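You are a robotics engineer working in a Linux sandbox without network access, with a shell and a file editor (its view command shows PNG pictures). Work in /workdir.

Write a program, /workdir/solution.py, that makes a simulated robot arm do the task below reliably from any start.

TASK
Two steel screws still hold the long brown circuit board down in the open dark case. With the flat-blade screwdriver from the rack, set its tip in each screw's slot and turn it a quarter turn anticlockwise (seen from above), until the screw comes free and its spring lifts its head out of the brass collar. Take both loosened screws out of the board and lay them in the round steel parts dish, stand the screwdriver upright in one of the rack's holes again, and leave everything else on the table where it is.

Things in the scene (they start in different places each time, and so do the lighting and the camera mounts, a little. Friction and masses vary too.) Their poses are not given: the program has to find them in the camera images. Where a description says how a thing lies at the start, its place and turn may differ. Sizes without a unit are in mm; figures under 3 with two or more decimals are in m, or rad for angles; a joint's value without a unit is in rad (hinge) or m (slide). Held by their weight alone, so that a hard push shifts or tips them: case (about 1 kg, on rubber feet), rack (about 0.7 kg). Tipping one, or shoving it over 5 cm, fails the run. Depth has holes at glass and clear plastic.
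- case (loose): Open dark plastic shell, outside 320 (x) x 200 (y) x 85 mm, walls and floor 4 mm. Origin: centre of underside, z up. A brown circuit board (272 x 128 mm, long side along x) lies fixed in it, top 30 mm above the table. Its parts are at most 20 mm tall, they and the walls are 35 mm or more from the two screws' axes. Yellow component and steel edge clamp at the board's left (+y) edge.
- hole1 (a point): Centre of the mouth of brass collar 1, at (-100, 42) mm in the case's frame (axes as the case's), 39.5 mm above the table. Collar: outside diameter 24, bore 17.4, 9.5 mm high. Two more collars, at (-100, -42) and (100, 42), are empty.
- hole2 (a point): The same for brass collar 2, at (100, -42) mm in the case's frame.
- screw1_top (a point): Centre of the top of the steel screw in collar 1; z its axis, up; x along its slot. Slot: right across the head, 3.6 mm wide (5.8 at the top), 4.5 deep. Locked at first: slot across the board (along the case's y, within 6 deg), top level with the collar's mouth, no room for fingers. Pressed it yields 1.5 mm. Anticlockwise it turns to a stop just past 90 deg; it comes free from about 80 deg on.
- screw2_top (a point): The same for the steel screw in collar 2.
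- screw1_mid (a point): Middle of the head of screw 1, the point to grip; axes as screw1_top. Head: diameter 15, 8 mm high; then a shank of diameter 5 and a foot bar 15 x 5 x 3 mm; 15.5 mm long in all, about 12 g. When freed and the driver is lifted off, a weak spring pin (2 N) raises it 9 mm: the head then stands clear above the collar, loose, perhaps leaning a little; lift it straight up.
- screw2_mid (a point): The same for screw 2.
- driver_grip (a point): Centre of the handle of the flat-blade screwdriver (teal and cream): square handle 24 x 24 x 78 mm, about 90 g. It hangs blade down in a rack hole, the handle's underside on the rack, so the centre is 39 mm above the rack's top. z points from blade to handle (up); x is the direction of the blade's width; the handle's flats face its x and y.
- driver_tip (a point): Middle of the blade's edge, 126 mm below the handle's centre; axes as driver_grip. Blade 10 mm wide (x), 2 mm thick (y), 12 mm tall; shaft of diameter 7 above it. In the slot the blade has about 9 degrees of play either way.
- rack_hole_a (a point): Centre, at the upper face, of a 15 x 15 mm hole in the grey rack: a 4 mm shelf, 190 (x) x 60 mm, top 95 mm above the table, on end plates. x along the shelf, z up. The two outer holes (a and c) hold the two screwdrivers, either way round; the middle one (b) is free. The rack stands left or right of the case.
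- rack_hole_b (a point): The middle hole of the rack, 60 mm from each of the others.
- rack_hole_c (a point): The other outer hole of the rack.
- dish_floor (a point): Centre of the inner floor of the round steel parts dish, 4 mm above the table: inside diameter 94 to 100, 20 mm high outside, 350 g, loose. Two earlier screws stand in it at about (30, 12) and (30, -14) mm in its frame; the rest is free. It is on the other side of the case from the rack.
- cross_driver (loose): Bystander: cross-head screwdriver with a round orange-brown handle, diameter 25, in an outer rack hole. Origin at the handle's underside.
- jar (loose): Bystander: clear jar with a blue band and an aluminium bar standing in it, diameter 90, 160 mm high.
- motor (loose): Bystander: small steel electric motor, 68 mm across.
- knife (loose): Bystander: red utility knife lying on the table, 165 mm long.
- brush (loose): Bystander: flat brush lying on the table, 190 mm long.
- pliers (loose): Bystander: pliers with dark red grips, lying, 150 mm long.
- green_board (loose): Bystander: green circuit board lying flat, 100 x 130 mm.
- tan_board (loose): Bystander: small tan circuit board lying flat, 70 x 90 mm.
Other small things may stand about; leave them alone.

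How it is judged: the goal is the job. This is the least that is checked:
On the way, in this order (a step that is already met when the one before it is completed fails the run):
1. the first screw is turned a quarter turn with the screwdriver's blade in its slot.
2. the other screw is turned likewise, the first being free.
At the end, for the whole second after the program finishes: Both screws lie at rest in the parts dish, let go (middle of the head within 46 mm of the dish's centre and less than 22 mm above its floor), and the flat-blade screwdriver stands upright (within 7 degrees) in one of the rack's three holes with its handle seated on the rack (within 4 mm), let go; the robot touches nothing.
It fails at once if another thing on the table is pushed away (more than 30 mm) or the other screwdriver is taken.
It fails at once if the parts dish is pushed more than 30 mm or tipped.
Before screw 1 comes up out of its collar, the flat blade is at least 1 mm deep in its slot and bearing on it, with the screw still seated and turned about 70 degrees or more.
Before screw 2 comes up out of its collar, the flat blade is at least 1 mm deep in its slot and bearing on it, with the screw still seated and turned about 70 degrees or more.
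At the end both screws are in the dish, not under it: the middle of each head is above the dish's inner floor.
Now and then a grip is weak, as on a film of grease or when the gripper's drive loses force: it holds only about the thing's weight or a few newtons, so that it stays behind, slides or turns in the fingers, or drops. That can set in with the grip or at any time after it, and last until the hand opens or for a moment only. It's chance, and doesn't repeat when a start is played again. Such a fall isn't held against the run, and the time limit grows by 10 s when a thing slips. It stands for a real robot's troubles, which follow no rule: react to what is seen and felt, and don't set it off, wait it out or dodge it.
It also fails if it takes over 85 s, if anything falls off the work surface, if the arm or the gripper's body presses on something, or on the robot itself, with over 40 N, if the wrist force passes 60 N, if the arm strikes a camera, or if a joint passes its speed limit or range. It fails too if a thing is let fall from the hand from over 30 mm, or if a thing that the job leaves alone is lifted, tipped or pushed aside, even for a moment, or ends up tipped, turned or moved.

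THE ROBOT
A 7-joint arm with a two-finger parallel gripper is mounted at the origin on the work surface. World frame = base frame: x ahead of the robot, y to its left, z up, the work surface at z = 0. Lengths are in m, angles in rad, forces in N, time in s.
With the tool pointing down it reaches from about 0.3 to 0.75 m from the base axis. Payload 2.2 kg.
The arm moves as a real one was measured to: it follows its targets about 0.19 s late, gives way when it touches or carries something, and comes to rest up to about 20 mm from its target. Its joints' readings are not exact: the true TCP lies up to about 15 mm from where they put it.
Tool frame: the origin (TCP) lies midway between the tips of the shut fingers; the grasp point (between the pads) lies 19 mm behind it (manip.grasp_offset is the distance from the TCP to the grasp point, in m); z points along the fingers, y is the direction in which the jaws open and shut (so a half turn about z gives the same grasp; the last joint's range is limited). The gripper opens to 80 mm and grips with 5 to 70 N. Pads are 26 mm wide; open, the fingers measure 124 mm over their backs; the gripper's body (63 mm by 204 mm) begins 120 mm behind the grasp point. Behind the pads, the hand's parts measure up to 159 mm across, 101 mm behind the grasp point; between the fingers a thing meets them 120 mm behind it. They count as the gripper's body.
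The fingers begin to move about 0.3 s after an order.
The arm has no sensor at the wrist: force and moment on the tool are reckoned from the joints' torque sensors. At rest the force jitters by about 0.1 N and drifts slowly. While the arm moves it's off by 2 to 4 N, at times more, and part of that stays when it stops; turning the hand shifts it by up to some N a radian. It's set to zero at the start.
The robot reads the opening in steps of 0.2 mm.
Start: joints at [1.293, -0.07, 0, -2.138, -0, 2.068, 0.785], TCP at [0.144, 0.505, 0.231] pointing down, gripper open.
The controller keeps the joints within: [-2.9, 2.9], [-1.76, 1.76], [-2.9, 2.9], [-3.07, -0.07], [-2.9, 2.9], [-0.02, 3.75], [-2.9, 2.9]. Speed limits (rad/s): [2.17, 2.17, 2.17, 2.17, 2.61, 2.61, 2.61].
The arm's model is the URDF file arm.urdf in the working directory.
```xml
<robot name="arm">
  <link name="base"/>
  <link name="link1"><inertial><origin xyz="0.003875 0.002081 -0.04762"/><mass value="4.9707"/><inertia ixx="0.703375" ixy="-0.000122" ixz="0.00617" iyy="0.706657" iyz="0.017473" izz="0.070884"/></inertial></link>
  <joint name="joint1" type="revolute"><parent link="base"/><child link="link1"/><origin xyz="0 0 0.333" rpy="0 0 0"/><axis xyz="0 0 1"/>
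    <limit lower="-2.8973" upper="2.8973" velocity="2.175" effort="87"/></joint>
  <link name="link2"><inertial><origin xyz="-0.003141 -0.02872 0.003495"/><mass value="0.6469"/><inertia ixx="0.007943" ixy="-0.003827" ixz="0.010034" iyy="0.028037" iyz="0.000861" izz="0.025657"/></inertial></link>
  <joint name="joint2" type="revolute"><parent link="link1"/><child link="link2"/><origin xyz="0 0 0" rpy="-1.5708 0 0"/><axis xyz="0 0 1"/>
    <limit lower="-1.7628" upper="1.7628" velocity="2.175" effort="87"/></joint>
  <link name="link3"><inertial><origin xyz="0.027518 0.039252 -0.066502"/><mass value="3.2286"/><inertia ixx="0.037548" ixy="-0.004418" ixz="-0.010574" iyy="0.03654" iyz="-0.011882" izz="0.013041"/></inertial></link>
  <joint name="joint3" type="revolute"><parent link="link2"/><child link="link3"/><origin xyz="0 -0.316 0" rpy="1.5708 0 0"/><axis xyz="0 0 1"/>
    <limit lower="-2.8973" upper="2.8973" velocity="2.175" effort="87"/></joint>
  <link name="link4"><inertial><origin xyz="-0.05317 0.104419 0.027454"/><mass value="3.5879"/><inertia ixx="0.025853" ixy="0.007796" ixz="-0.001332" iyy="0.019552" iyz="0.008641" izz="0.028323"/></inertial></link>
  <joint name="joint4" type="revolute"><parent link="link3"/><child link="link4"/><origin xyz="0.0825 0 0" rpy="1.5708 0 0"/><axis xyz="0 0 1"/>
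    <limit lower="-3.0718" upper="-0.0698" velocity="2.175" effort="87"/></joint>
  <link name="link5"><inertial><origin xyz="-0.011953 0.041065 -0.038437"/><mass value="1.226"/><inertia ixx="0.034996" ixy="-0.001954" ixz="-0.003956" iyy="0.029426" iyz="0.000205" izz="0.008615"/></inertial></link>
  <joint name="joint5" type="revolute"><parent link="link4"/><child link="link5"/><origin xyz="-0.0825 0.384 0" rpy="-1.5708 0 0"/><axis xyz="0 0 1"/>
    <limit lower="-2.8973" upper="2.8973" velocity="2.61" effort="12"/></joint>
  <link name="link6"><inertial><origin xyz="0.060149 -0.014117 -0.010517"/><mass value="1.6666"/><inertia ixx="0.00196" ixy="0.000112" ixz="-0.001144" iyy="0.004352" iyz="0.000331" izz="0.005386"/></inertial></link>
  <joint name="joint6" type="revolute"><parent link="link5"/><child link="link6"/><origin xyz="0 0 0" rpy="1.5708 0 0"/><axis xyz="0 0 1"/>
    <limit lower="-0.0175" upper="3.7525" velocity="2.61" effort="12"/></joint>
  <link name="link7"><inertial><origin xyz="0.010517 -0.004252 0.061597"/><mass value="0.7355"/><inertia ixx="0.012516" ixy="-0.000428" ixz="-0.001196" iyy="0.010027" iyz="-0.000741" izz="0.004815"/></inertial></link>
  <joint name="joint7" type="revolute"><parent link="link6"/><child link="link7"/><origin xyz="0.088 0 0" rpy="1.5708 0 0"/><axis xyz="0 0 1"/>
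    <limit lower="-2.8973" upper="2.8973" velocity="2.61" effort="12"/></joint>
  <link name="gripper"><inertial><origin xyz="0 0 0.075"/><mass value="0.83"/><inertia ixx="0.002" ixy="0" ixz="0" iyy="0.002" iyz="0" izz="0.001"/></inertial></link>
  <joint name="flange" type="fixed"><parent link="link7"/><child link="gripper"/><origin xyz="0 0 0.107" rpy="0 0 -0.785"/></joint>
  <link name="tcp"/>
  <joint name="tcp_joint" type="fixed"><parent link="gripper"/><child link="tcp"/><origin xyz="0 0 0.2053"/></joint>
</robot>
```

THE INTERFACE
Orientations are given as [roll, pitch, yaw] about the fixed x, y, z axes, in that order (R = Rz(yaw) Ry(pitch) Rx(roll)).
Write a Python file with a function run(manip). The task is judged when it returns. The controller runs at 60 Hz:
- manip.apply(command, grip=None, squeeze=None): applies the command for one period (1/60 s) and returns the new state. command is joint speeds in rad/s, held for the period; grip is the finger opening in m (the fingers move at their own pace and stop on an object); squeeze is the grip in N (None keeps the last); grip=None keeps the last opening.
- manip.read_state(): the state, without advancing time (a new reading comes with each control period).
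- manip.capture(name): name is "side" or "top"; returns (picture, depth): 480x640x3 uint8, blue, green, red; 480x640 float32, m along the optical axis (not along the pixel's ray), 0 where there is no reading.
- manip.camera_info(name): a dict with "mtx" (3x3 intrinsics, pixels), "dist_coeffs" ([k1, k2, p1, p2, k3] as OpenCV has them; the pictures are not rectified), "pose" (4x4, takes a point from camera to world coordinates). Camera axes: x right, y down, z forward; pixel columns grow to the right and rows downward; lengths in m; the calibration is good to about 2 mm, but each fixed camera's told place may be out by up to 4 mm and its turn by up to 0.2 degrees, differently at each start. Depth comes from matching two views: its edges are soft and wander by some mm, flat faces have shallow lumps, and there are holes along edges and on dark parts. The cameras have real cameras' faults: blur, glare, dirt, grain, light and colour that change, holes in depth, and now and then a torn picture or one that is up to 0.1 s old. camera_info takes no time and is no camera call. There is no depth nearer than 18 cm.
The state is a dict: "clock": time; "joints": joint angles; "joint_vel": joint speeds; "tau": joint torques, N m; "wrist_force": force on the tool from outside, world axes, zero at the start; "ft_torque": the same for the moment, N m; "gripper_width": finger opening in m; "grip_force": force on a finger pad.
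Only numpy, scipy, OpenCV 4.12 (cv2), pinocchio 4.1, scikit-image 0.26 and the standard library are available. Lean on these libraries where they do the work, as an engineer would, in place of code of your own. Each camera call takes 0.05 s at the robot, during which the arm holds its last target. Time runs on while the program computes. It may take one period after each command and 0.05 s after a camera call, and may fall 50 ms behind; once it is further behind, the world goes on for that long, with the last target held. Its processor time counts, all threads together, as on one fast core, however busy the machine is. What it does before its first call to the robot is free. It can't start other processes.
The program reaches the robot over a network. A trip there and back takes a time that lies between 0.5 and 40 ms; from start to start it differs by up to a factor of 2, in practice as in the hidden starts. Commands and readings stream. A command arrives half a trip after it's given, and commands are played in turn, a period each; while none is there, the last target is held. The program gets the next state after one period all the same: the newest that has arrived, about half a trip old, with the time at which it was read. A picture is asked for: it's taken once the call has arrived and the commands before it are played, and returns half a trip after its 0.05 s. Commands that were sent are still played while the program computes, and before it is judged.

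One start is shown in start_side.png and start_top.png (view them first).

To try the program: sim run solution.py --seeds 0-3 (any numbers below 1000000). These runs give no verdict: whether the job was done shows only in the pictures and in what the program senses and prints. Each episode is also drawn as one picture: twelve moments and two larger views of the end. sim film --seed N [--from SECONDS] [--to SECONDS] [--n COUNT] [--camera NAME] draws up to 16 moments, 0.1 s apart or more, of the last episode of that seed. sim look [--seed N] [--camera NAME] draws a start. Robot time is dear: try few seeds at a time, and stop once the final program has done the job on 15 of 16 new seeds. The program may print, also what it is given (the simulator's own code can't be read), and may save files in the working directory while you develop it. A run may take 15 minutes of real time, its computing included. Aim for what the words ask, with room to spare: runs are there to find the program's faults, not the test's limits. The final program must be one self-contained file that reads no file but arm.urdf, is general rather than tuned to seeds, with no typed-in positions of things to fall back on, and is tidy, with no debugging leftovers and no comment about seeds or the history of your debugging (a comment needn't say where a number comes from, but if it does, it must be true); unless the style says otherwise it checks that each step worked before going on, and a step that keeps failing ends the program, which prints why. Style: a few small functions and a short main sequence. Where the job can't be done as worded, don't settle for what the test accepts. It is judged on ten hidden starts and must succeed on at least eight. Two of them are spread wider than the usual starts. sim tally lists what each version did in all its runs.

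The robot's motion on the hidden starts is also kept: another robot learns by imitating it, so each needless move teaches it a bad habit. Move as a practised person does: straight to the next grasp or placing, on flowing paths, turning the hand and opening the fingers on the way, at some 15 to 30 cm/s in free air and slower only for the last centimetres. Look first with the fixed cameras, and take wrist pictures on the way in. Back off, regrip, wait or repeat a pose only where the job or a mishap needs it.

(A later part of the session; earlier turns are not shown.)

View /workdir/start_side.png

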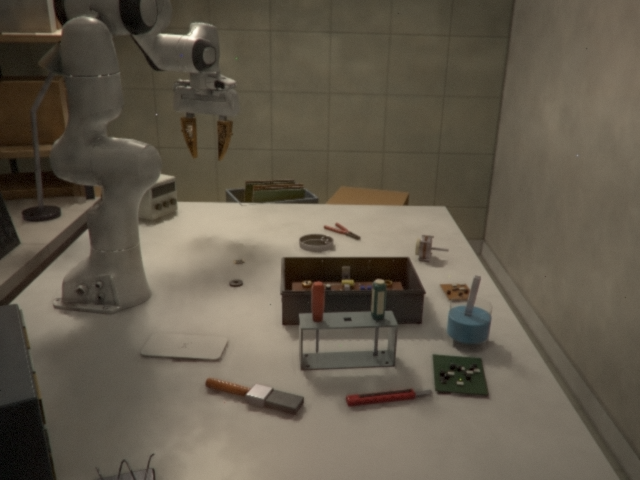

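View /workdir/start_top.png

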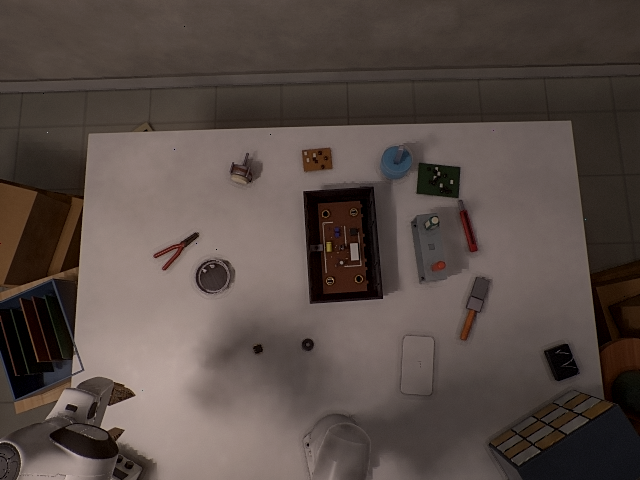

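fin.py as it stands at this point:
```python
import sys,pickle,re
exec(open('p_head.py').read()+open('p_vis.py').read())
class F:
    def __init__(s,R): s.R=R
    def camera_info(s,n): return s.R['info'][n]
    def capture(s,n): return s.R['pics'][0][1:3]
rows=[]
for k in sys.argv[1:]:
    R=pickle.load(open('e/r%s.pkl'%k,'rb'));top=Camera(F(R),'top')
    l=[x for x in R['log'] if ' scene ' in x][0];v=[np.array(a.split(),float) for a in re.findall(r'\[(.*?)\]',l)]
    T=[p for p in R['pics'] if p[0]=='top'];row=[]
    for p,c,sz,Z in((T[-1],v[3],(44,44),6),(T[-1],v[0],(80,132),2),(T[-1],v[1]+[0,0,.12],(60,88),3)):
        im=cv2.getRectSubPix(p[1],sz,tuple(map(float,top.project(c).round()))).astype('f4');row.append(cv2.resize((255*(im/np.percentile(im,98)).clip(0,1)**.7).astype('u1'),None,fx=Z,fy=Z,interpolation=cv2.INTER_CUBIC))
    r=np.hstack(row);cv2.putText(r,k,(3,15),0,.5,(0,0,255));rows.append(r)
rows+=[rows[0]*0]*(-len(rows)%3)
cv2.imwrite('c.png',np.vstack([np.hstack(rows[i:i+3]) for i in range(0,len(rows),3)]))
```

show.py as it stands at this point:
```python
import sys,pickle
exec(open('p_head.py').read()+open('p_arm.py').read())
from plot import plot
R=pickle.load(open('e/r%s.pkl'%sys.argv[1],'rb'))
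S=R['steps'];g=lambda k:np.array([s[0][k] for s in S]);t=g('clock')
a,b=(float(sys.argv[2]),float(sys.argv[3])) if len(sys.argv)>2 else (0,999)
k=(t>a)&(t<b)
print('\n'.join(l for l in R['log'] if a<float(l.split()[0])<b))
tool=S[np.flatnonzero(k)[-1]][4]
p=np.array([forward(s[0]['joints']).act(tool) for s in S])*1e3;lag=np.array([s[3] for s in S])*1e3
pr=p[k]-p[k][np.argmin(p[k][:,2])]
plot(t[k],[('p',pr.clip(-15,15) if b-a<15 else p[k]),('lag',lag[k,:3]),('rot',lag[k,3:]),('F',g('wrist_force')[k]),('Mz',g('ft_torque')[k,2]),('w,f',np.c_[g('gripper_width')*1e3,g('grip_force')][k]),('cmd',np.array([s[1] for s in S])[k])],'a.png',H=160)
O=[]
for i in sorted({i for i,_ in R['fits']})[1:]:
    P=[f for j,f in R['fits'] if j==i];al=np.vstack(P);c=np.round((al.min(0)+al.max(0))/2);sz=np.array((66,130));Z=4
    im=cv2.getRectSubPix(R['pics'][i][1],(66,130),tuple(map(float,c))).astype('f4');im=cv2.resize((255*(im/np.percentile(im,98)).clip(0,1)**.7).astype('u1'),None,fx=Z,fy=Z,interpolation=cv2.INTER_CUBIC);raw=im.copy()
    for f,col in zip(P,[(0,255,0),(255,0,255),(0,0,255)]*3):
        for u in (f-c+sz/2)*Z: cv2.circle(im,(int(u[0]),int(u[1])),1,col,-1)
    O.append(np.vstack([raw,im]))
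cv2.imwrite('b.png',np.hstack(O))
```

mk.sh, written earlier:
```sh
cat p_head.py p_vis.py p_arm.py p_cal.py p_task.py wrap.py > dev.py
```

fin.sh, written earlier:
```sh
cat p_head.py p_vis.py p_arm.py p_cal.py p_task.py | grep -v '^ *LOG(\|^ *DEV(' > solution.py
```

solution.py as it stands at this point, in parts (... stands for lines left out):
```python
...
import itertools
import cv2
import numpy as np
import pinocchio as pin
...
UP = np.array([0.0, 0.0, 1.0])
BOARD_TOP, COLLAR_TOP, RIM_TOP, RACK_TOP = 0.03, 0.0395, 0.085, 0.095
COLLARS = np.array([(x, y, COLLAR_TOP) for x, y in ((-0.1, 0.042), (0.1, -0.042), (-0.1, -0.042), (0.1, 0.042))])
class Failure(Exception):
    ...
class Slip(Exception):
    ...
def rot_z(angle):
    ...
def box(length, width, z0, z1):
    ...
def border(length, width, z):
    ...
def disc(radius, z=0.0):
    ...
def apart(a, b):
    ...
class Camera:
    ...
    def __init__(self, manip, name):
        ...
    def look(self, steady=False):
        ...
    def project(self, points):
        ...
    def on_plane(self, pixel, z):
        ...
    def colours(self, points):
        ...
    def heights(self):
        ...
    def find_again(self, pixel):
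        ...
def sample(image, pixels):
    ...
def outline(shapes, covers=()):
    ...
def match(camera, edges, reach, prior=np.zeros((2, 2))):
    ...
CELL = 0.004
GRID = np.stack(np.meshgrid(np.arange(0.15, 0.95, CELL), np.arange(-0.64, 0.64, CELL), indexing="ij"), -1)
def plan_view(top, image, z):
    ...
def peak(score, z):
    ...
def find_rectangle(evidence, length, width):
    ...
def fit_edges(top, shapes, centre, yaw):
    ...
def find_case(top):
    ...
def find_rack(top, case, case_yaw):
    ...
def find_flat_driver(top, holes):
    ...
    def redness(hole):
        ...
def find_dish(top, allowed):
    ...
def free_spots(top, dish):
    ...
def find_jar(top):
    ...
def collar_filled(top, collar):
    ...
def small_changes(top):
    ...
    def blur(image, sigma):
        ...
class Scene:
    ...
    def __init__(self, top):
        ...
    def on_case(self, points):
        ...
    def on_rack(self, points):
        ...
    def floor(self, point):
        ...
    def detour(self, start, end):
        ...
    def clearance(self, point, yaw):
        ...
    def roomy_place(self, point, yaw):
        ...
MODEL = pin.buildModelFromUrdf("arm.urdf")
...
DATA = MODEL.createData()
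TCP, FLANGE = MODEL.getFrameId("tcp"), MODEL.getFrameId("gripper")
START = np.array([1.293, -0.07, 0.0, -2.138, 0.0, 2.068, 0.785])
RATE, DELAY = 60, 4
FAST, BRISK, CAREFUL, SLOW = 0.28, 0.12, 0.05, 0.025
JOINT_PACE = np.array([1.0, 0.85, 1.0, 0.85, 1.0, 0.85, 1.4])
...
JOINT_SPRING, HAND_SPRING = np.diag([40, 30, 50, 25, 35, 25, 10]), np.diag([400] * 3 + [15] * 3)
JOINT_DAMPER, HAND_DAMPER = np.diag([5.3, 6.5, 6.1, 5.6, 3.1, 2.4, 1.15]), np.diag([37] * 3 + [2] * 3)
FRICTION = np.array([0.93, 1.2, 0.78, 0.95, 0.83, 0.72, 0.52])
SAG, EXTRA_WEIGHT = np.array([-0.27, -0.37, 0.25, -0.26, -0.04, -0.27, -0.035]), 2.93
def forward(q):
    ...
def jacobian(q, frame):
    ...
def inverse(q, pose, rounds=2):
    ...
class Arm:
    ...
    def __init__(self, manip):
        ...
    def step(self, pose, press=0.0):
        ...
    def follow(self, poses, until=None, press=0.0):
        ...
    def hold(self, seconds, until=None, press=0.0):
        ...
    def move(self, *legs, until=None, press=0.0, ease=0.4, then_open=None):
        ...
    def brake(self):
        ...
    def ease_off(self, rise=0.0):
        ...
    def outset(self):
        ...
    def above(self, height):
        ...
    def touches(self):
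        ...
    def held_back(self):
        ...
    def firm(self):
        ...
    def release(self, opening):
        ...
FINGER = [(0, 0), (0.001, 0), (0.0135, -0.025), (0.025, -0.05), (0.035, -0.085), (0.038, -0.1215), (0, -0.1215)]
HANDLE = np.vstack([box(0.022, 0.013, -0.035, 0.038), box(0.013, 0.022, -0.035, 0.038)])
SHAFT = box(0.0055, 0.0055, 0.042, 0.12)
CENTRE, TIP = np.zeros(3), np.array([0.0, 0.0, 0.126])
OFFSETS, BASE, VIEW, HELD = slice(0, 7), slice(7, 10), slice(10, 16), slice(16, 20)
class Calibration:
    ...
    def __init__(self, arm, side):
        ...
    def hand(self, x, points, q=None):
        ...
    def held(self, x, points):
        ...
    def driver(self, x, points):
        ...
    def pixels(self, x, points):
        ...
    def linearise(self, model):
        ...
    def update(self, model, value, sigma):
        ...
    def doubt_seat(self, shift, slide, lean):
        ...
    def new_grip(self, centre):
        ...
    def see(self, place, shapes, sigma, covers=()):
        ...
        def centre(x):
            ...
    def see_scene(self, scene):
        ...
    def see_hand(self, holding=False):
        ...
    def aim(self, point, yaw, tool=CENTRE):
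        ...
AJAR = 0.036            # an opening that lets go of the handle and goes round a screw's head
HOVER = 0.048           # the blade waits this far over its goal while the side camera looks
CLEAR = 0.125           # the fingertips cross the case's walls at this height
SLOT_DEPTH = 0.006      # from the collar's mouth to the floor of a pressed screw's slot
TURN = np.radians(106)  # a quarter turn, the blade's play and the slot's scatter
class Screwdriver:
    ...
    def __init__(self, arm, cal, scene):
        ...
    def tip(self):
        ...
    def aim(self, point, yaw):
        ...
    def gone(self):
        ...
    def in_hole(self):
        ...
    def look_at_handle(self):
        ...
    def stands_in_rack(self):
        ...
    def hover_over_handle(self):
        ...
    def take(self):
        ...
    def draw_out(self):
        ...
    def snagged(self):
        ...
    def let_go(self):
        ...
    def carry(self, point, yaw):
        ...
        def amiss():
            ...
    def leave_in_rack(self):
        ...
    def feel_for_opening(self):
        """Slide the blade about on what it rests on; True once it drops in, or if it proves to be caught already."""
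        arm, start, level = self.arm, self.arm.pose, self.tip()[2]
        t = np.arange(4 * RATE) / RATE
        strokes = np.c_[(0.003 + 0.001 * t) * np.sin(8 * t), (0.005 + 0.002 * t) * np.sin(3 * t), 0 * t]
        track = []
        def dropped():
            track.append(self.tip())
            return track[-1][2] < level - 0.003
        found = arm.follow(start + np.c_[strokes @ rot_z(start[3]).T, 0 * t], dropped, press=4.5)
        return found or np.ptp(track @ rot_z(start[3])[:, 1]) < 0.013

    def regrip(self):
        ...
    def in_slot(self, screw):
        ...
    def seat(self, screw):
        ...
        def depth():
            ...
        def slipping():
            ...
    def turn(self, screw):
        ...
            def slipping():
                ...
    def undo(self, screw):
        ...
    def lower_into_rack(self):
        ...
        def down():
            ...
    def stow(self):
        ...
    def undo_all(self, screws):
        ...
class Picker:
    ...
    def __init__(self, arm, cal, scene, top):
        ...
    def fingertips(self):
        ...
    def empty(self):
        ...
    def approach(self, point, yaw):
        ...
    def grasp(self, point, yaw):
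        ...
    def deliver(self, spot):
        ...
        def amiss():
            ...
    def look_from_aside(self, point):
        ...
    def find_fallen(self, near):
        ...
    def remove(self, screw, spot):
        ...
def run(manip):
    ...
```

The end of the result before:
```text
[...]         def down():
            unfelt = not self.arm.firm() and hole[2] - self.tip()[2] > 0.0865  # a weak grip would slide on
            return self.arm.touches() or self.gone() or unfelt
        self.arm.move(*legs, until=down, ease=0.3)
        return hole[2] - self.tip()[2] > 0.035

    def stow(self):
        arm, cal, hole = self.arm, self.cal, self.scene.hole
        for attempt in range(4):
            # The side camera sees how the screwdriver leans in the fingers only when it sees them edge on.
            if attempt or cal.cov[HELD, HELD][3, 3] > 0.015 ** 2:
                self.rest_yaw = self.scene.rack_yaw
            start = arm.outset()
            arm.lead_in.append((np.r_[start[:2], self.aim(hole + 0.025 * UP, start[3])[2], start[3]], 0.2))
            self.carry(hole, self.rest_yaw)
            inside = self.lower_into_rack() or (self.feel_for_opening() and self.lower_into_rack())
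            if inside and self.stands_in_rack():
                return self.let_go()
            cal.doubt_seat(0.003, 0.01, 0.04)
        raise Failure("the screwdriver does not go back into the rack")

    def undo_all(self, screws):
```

```bash
cd /workdir && cat dev.py inj2.py > dev2.py && sim run dev2.py --seeds 10,14,15 2>&1 | grep -v "^$\|drawn"; python fin.py 3555807 3888975 3879731; sim tally | tail -1
```

View /workdir/c.png

```text
seed 10: ran (35.59 s, 0.4 s of it while the program computed)
  peaks (forces smoothed over 0.04 s; joint_speed as a share of its limit): {'wrist_N': 8.05, 'joint_speed': 0.54}
  printed:
    Stopped: test over
    KEY 3555807
    5.84 took 21.840 49.991
    5.89 handle -0.240 0.952
    6.21 stopped False [ -0.118  -0.287 -83.008] [-0.192  0.467  2.014]
    6.21 WEAK 25.673
    6.61 carry stopped 24.024 0.193 [  1.029  -1.131 -59.555]
    7.56 lowered [  0.173  -0.47  -86.778]
    7.99 slip the screwdriver keeps slipping or catching on its way out of the rack
    8.79 took 21.840 49.999
    8.85 handle -0.480 0.948
    11.40 WEAK 27.972
    13.83 pressed True False [ 1.153  0.421 -1.503]
    17.83 felt False 240 [ 6.634 12.985  0.179]
    19.67 turned 105.965 [ 1.125 -4.778 -5.981]
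    23.65 pressed True False [ 0.805 -0.427 -4.971]
    25.28 turned 105.958 [ 0.542  0.069 -5.696]
    30.13 lowered [  0.16   -0.175 -86.909]
seed 14: ran (28.57 s, 0.39 s of it while the program computed)
  peaks (forces smoothed over 0.04 s; joint_speed as a share of its limit): {'wrist_N': 10.87, 'joint_speed': 0.55}
  printed:
    Stopped: test over
    KEY 3888975
    5.91 took 21.840 49.910
    5.96 handle 0.246 0.972
    10.90 pressed True False [ 1.056  0.506 -6.492]
    12.53 turned 105.903 [-0.363 -0.256 -6.715]
    16.43 pressed True False [ 0.337 -0.306 -5.4  ]
    18.07 turned 105.909 [-2.343 -0.804 -5.768]
    19.40 WEAK 24.116
    22.83 lowered [ -0.092  -0.152 -86.924]
seed 15: ran (32.02 s, 0.39 s of it while the program computed)
  peaks (forces smoothed over 0.04 s; joint_speed as a share of its limit): {'wrist_N': 12.14, 'joint_speed': 0.55}
  printed:
    Stopped: test over
    KEY 3879731
    5.88 took 22.308 49.595
    5.92 handle 0.000 0.982
    6.31 stopped False [  0.086  -0.255 -75.966] [-0.315  0.368  2.843]
    6.31 WEAK 22.336
    6.71 carry stopped 26.052 0.000 [  1.153  -0.791 -44.931]
    6.91 lowered [  0.872  -0.657 -45.651]
    7.38 slip the screwdriver keeps slipping or catching on its way out of the rack
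    8.51 took 21.840 50.000
    8.57 handle -0.770 0.981
    14.02 pressed True False [ 1.416  0.812 -6.489]
    15.65 turned 105.899 [-0.165 -0.11  -6.824]
    19.45 pressed True False [ 0.565  0.006 -5.771]
    21.08 turned 105.925 [-1.347 -0.811 -5.989]
    26.02 lowered [  0.456  -0.671 -86.972]
3 run
The program as it stands hasn't run.
```

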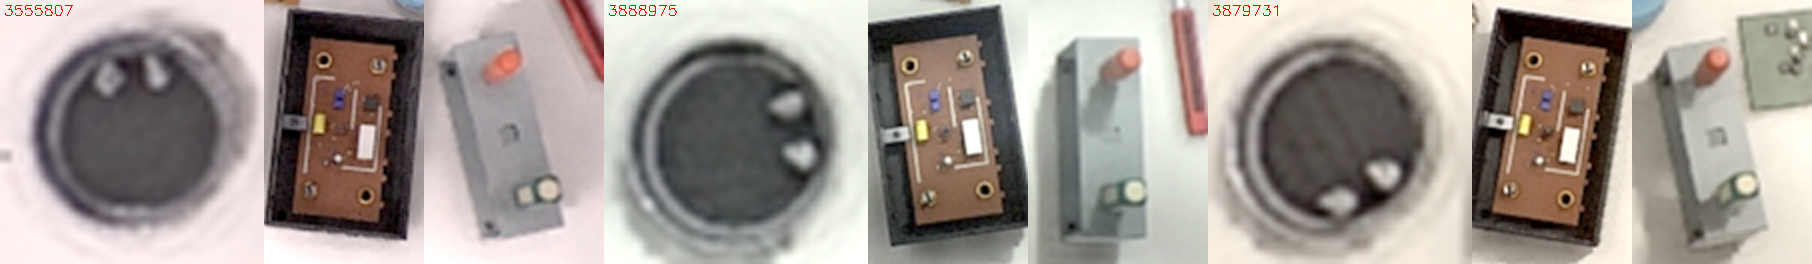

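```bash
cd /workdir && python - <<'E'
import pickle,glob
for f in glob.glob('e/r*.pkl'):
    L=pickle.load(open(f,'rb'))['log']
    for i,l in enumerate(L):
        if ' felt' in l: print(f,[x for x in L[:i] if 'pressed' in x or 'lowered' in x][-1],'|',l)
E
python show.py 3555807 13 20 | head -0; sim tally | tail -2
```

View /workdir/a.png

```text
e/r3718268.pkl 10.18 pressed True False [ 1.261  0.686 12.19 ] | 11.55 felt True 82 [ 5.322 10.907  3.405]
e/r3477415.pkl 18.95 lowered [ 0.482  0.559 -1.138] | 19.13 felt True 11 [1.123 1.465 3.244]
e/r3834931.pkl 8.50 pressed True False [ 0.585 -0.265 -0.842] | 8.85 felt True 21 [1.046 3.135 3.22 ]
e/r3555807.pkl 13.83 pressed True False [ 1.153  0.421 -1.503] | 17.83 felt False 240 [ 6.634 12.985  0.179]
version 22, dev2.py: 3 runs, on seeds 10,14-15; peak wrist force 12 N, highest fall 13 mm, largest shift of a thing to be left alone 0 mm
The program as it stands hasn't run.
Exception ignored on flushing sys.stdout:
BrokenPipeError: [Errno 32] Broken pipe
```

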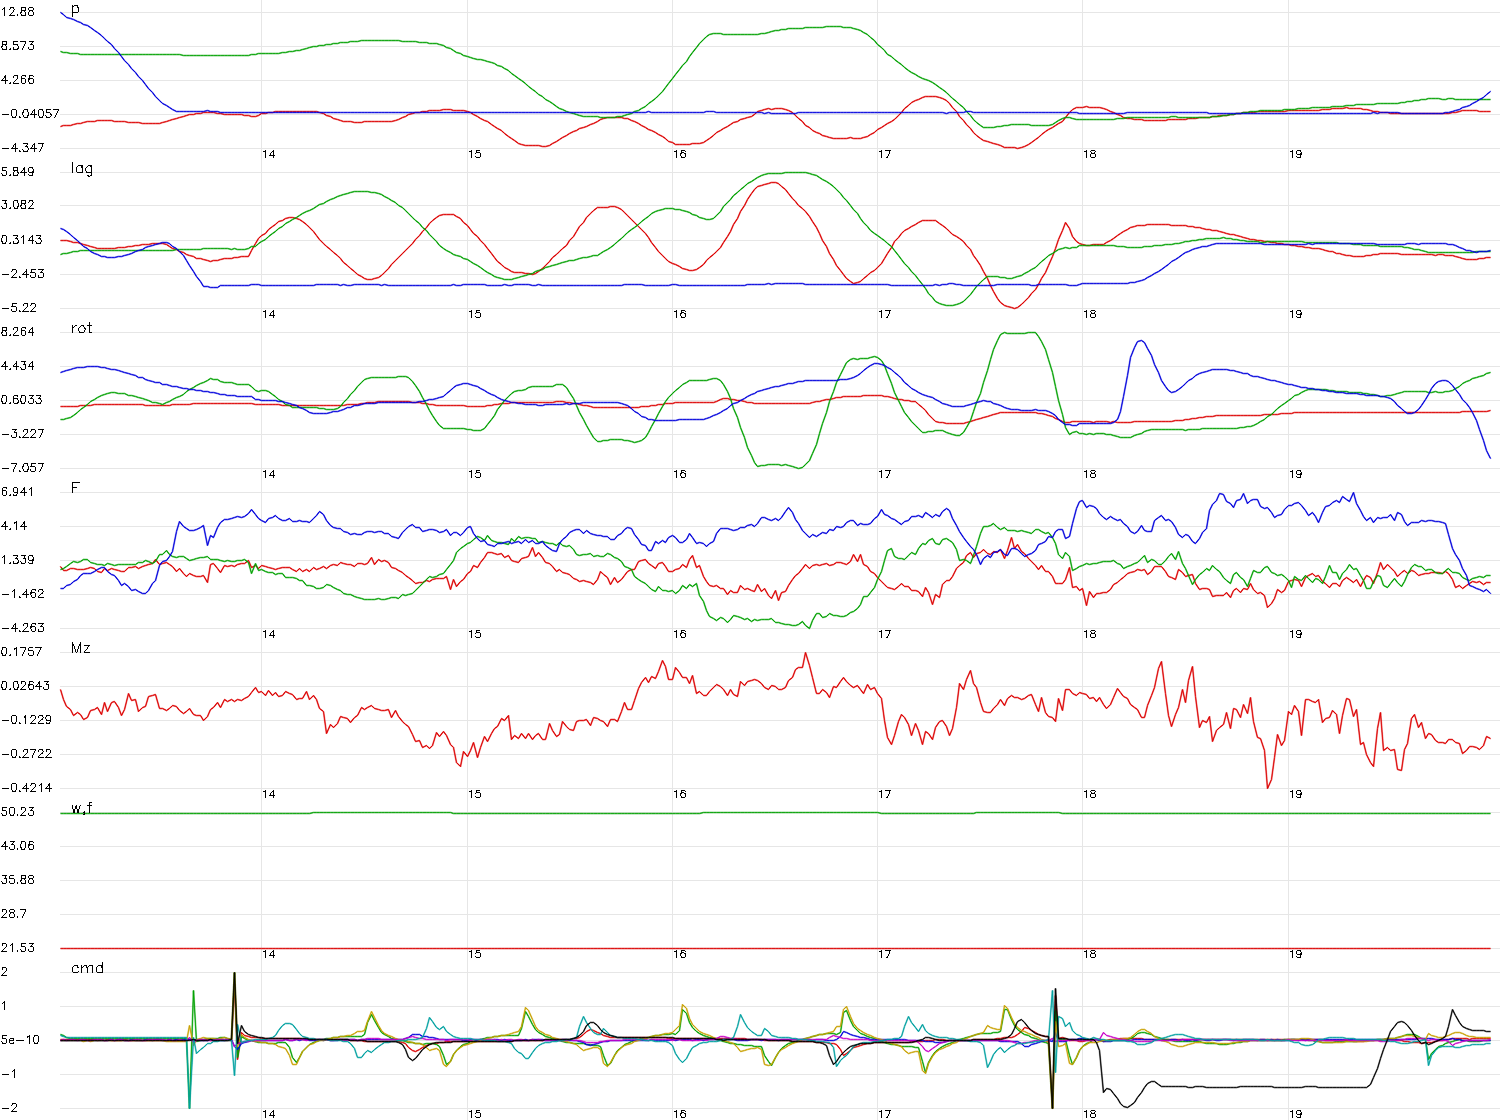

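```bash
cd /workdir && sed -i 's/\[:, 1\]) < 0.013/[:, 1]) < 0.016/' p_task.py && sh mk.sh && sh fin.sh && grep -c "LOG\|DEV" solution.py; awk 'length>120' solution.py; sim run solution.py --seeds 200-207 2>&1 | grep -v "^$"; sim tally | tail -1
```

```text
0
seed 200: ran (39.57 s, 0.34 s of it while the program computed)
  peaks (forces smoothed over 0.04 s; joint_speed as a share of its limit): {'wrist_N': 8.16, 'joint_speed': 0.57}
  printed:
    Both screws are in the dish and the screwdriver is back in the rack.
seed 201: ran (40.37 s, 0.38 s of it while the program computed)
  peaks (forces smoothed over 0.04 s; joint_speed as a share of its limit): {'wrist_N': 7.78, 'joint_speed': 0.57}
  printed:
    Both screws are in the dish and the screwdriver is back in the rack.
seed 202: ran (37.2 s, 0.34 s of it while the program computed)
  peaks (forces smoothed over 0.04 s; joint_speed as a share of its limit): {'wrist_N': 9.8, 'joint_speed': 0.54}
  printed:
    Both screws are in the dish and the screwdriver is back in the rack.
seed 203: ran (38.33 s, 0.34 s of it while the program computed)
  peaks (forces smoothed over 0.04 s; joint_speed as a share of its limit): {'wrist_N': 12.75, 'joint_speed': 0.56}
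  printed:
    Both screws are in the dish and the screwdriver is back in the rack.
seed 204: ran (40.22 s, 0.34 s of it while the program computed)
  peaks (forces smoothed over 0.04 s; joint_speed as a share of its limit): {'wrist_N': 6.7, 'joint_speed': 0.55}
  printed:
    Both screws are in the dish and the screwdriver is back in the rack.
seed 205: ran (38.01 s, 0.35 s of it while the program computed)
  peaks (forces smoothed over 0.04 s; joint_speed as a share of its limit): {'wrist_N': 11.0, 'joint_speed': 0.56}
  printed:
    Both screws are in the dish and the screwdriver is back in the rack.
seed 206: ran (37.54 s, 0.33 s of it while the program computed)
  peaks (forces smoothed over 0.04 s; joint_speed as a share of its limit): {'wrist_N': 11.17, 'joint_speed': 0.55}
  printed:
    Both screws are in the dish and the screwdriver is back in the rack.
seed 207: ran (35.9 s, 0.34 s of it while the program computed)
  peaks (forces smoothed over 0.04 s; joint_speed as a share of its limit): {'wrist_N': 9.55, 'joint_speed': 0.55}
  printed:
    Both screws are in the dish and the screwdriver is back in the rack.
seed 200 drawn, picture: /workdir/pics/film_95_200.png
seed 201 drawn, picture: /workdir/pics/film_95_201.png
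seed 202 drawn, picture: /workdir/pics/film_95_202.png
seed 203 drawn, picture: /workdir/pics/film_95_203.png
seed 204 drawn, picture: /workdir/pics/film_95_204.png
seed 205 drawn, picture: /workdir/pics/film_95_205.png
seed 206 drawn, picture: /workdir/pics/film_95_206.png
seed 207 drawn, picture: /workdir/pics/film_95_207.png
8 run
version 23, solution.py as it stands: 8 runs, on seeds 200-207; peak wrist force 13 N, highest fall 0 mm, largest shift of a thing to be left alone 0 mm
```

View /workdir/pics/film_95_203.png

```bash
cd /workdir && sim run solution.py --seeds 208-215 2>&1 | grep -v "^$"; sim tally | tail -1
```

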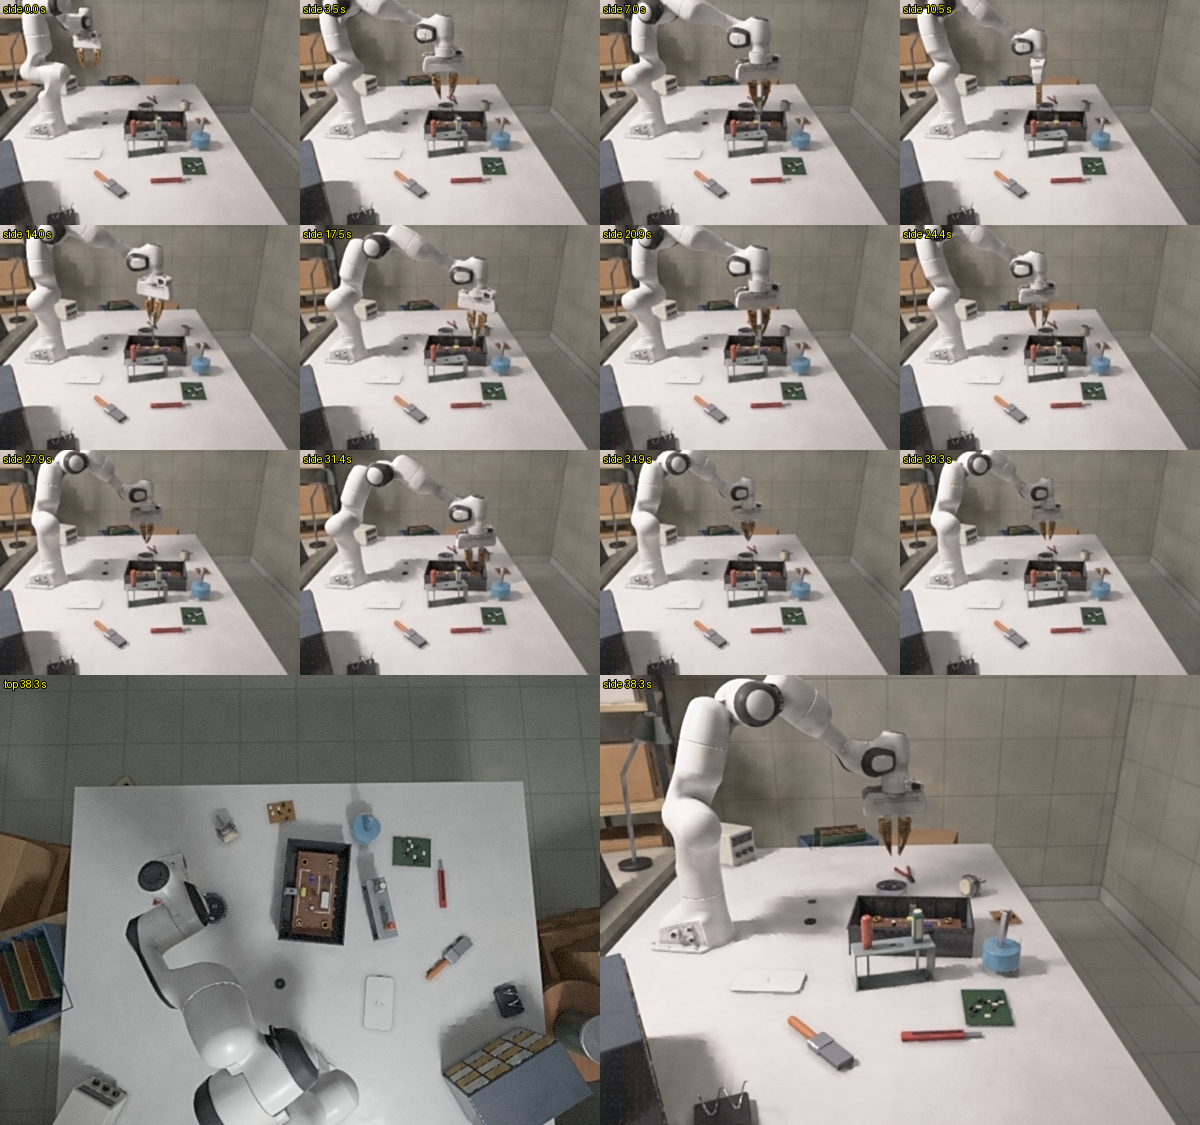

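```text
seed 208: ran (36.24 s, 0.37 s of it while the program computed)
  peaks (forces smoothed over 0.04 s; joint_speed as a share of its limit): {'wrist_N': 11.18, 'joint_speed': 0.55}
  printed:
    Both screws are in the dish and the screwdriver is back in the rack.
seed 209: ran (43.08 s, 0.35 s of it while the program computed)
  peaks (forces smoothed over 0.04 s; joint_speed as a share of its limit): {'wrist_N': 5.39, 'joint_speed': 0.57}
  printed:
    Both screws are in the dish and the screwdriver is back in the rack.
seed 210: ran (37.38 s, 0.35 s of it while the program computed)
  peaks (forces smoothed over 0.04 s; joint_speed as a share of its limit): {'wrist_N': 6.13, 'joint_speed': 0.55}
  printed:
    Both screws are in the dish and the screwdriver is back in the rack.
seed 211: ran (37.23 s, 0.36 s of it while the program computed)
  peaks (forces smoothed over 0.04 s; joint_speed as a share of its limit): {'wrist_N': 8.87, 'joint_speed': 0.54}
  printed:
    Both screws are in the dish and the screwdriver is back in the rack.
seed 212: ran (38.38 s, 0.34 s of it while the program computed)
  peaks (forces smoothed over 0.04 s; joint_speed as a share of its limit): {'wrist_N': 9.26, 'joint_speed': 0.54}
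  printed:
    Both screws are in the dish and the screwdriver is back in the rack.
seed 213: ran (36.29 s, 0.33 s of it while the program computed)
  peaks (forces smoothed over 0.04 s; joint_speed as a share of its limit): {'wrist_N': 11.87, 'joint_speed': 0.55}
  printed:
    Both screws are in the dish and the screwdriver is back in the rack.
seed 214: ran (38.18 s, 0.33 s of it while the program computed)
  peaks (forces smoothed over 0.04 s; joint_speed as a share of its limit): {'wrist_N': 9.07, 'joint_speed': 0.54}
  printed:
    Both screws are in the dish and the screwdriver is back in the rack.
seed 215: ran (37.99 s, 0.33 s of it while the program computed)
  peaks (forces smoothed over 0.04 s; joint_speed as a share of its limit): {'wrist_N': 14.58, 'joint_speed': 0.54}
  printed:
    Both screws are in the dish and the screwdriver is back in the rack.
seed 208 drawn, picture: /workdir/pics/film_103_208.png
seed 209 drawn, picture: /workdir/pics/film_103_209.png
seed 210 drawn, picture: /workdir/pics/film_103_210.png
seed 211 drawn, picture: /workdir/pics/film_103_211.png
seed 212 drawn, picture: /workdir/pics/film_103_212.png
seed 213 drawn, picture: /workdir/pics/film_103_213.png
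seed 214 drawn, picture: /workdir/pics/film_103_214.png
seed 215 drawn, picture: /workdir/pics/film_103_215.png
8 run
version 23, solution.py as it stands: 16 runs, on seeds 200-215; peak wrist force 15 N, highest fall 0 mm, largest shift of a thing to be left alone 1 mm
```

```bash
cd /workdir && python - <<'E'
import cv2,glob,numpy as np
T=[]
for s in range(200,216):
    im=cv2.imread(glob.glob('pics/film_*_%d.png'%s)[-1])[675:]
    a=im[110:300,150:470];b=im[170:360,800:1040]
    t=cv2.resize(np.hstack([a,b]),None,fx=1.7,fy=1.7,interpolation=cv2.INTER_CUBIC).astype('f4');t=(255*(t/np.percentile(t,97)).clip(0,1)**.7).astype('u1')
    cv2.putText(t,str(s),(4,18),0,.6,(0,0,255),2);T.append(t)
for n,k in (('a',0),('b',8)): cv2.imwrite(n+'.png',np.vstack([np.hstack(T[i:i+2]) for i in range(k,k+8,2)]))
E
```

View /workdir/a.png

View /workdir/b.png

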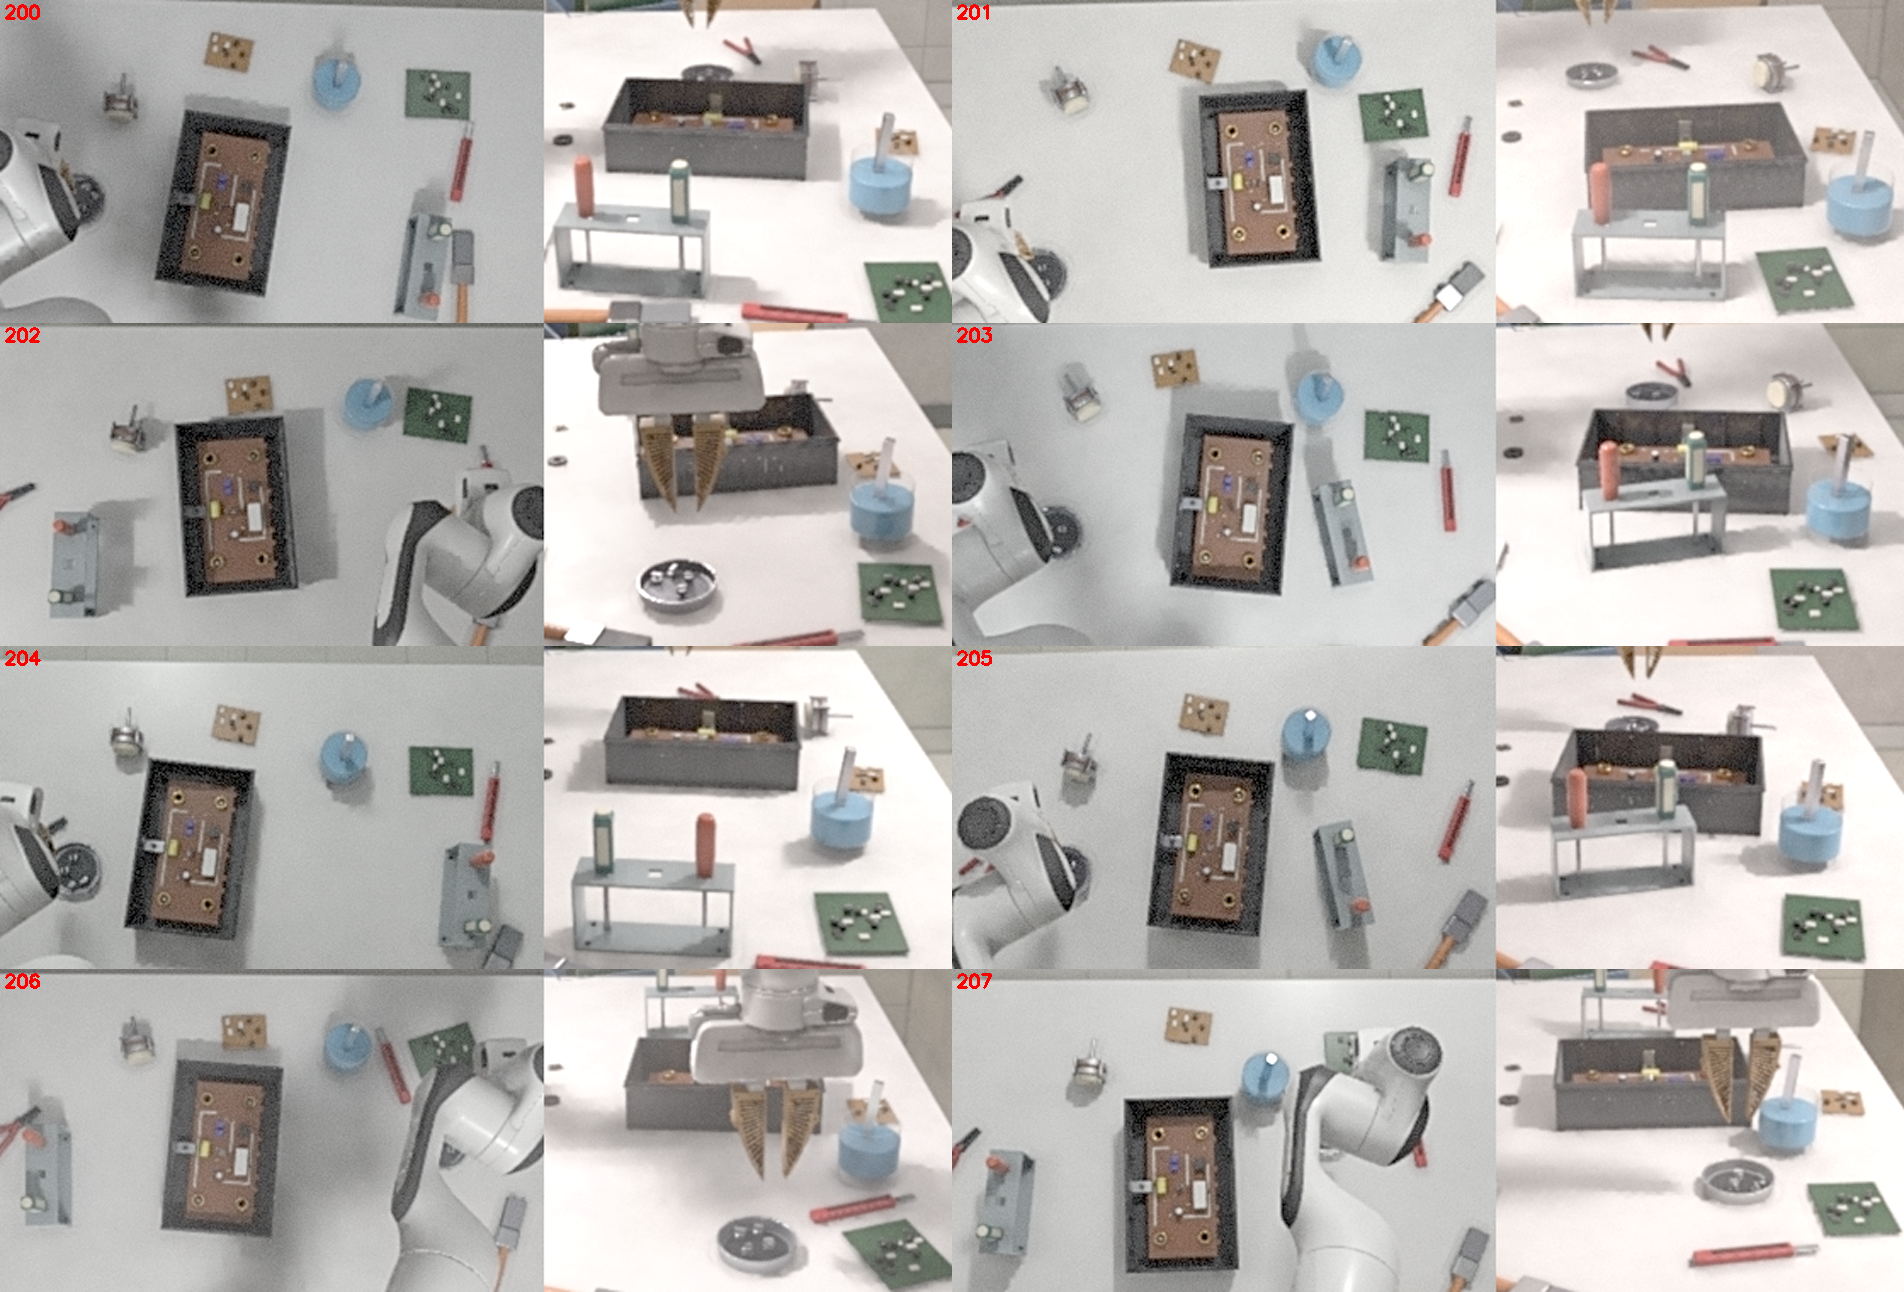

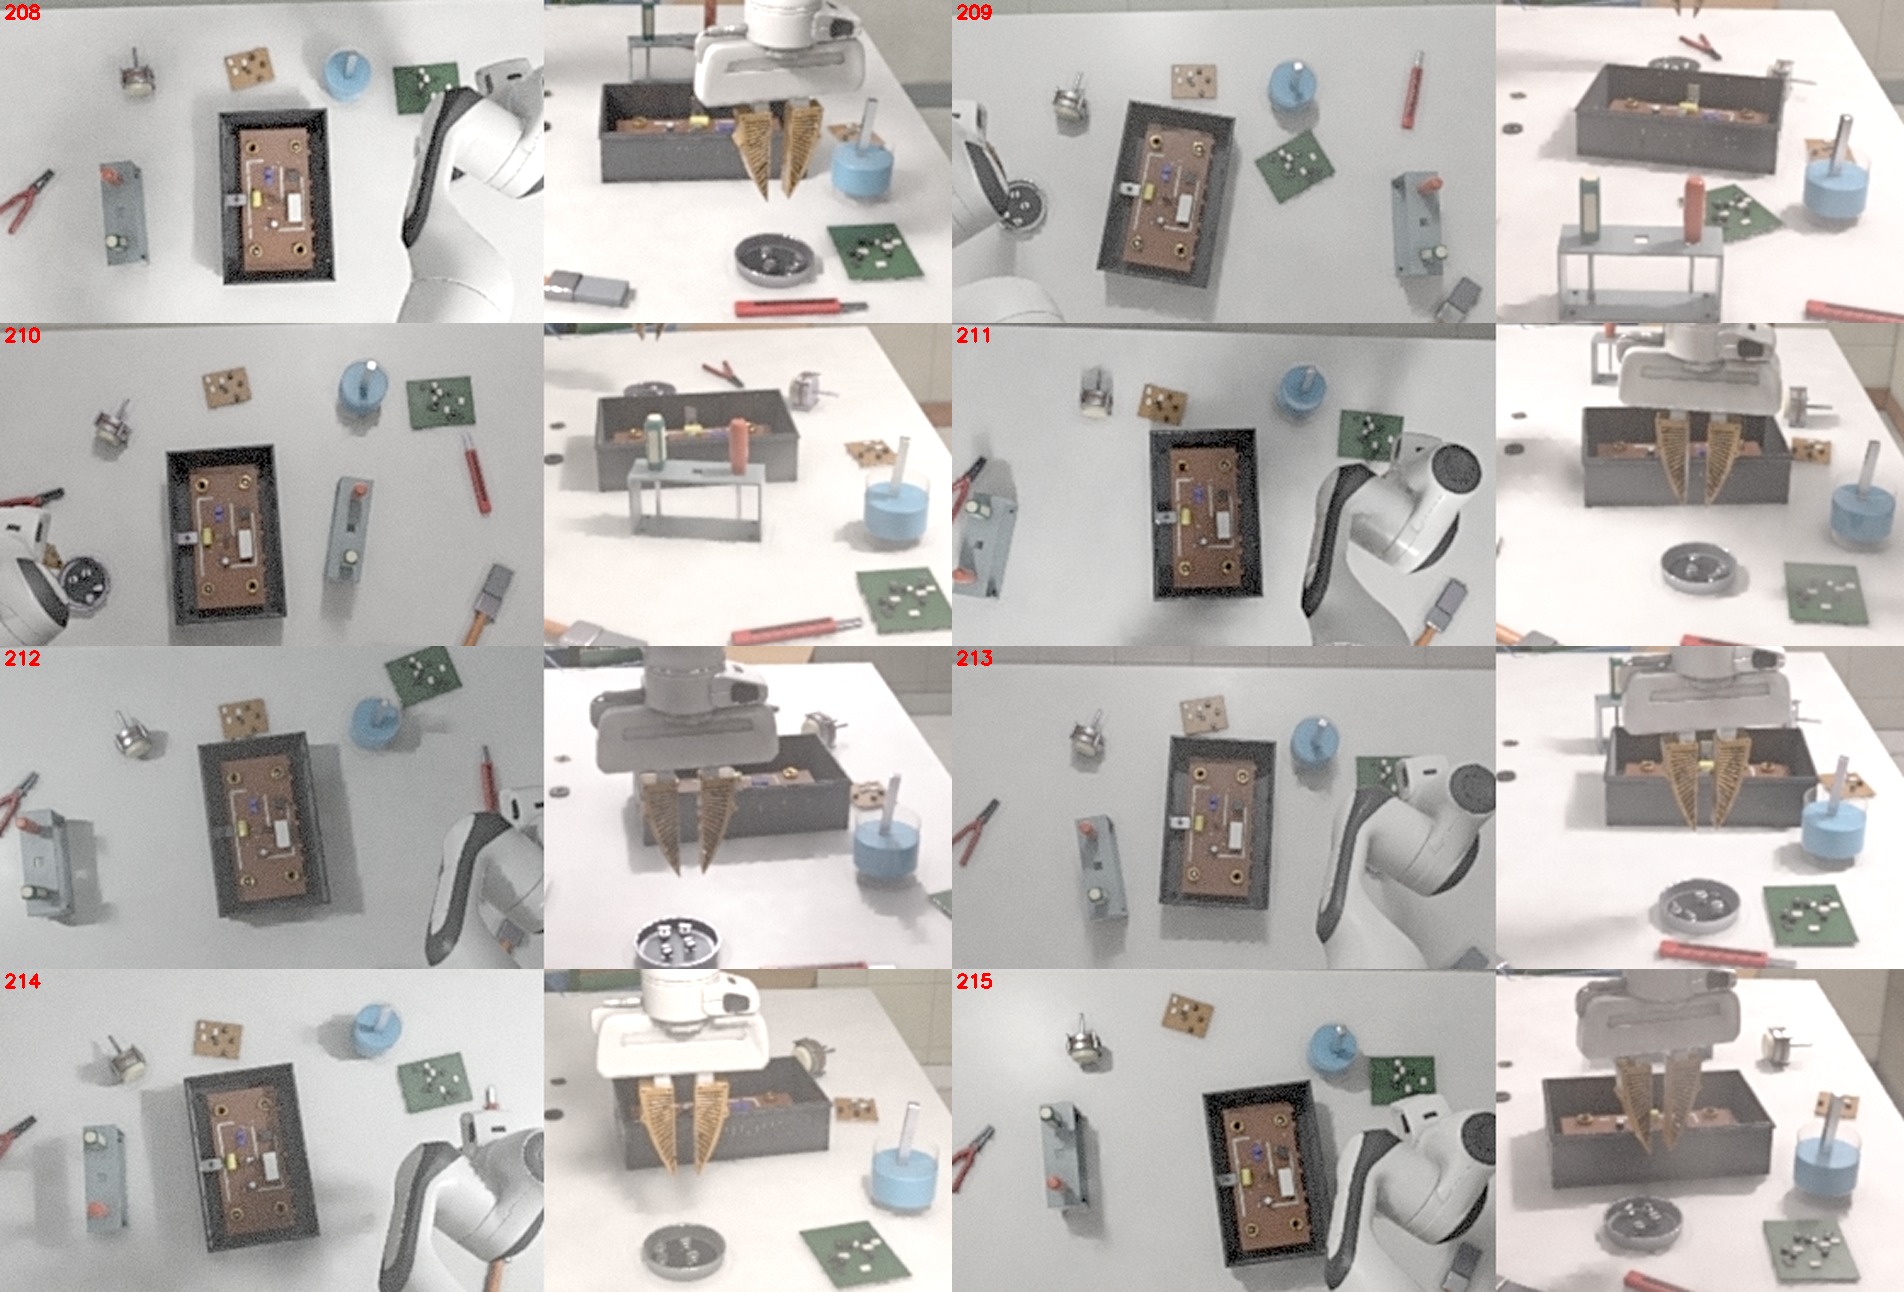

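```bash
cd /workdir && python -m py_compile solution.py && wc -l solution.py && grep -n -i "seed\|debug\|open(\|pickle\|imwrite\|LOG(\|DEV(" solution.py; grep -n "^import\|^from" solution.py; sim tally | tail -9
```

```text
925 solution.py
207:    grey = cv2.GaussianBlur(np.log(plan_view(top, top.image, 0.015).mean(-1).clip(0) + 10), (0, 0), 0.8)
5:import itertools
7:import cv2
8:import numpy as np
9:import pinocchio as pin
version 15, dev2.py: 2 runs, on seeds 12,15; peak wrist force 16 N, highest fall 19 mm, largest shift of a thing to be left alone 0 mm
version 16, solution.py: 8 runs, on seeds 100-107; peak wrist force 12 N, highest fall 10 mm, largest shift of a thing to be left alone 118 mm
version 17, dev.py: 2 runs, on seeds 102,104; peak wrist force 12 N, highest fall 9 mm, largest shift of a thing to be left alone 118 mm
version 18, dev3.py: 6 runs, on seeds 100-105; peak wrist force 3 N, highest fall 0 mm, largest shift of a thing to be left alone 2 mm
version 19, dev3.py: 3 runs, on seeds 100-102; peak wrist force 7 N, highest fall 0 mm, largest shift of a thing to be left alone 3 mm
version 20, dev3.py: 3 runs, on seeds 102-104; peak wrist force 6 N, highest fall 0 mm, largest shift of a thing to be left alone 4 mm
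version 21, dev.py: 3 runs, on seeds 102-104; peak wrist force 10 N, highest fall 0 mm, largest shift of a thing to be left alone 0 mm
version 22, dev2.py: 3 runs, on seeds 10,14-15; peak wrist force 12 N, highest fall 13 mm, largest shift of a thing to be left alone 0 mm
version 23, solution.py as it stands: 16 runs, on seeds 200-215; peak wrist force 15 N, highest fall 0 mm, largest shift of a thing to be left alone 1 mm
```

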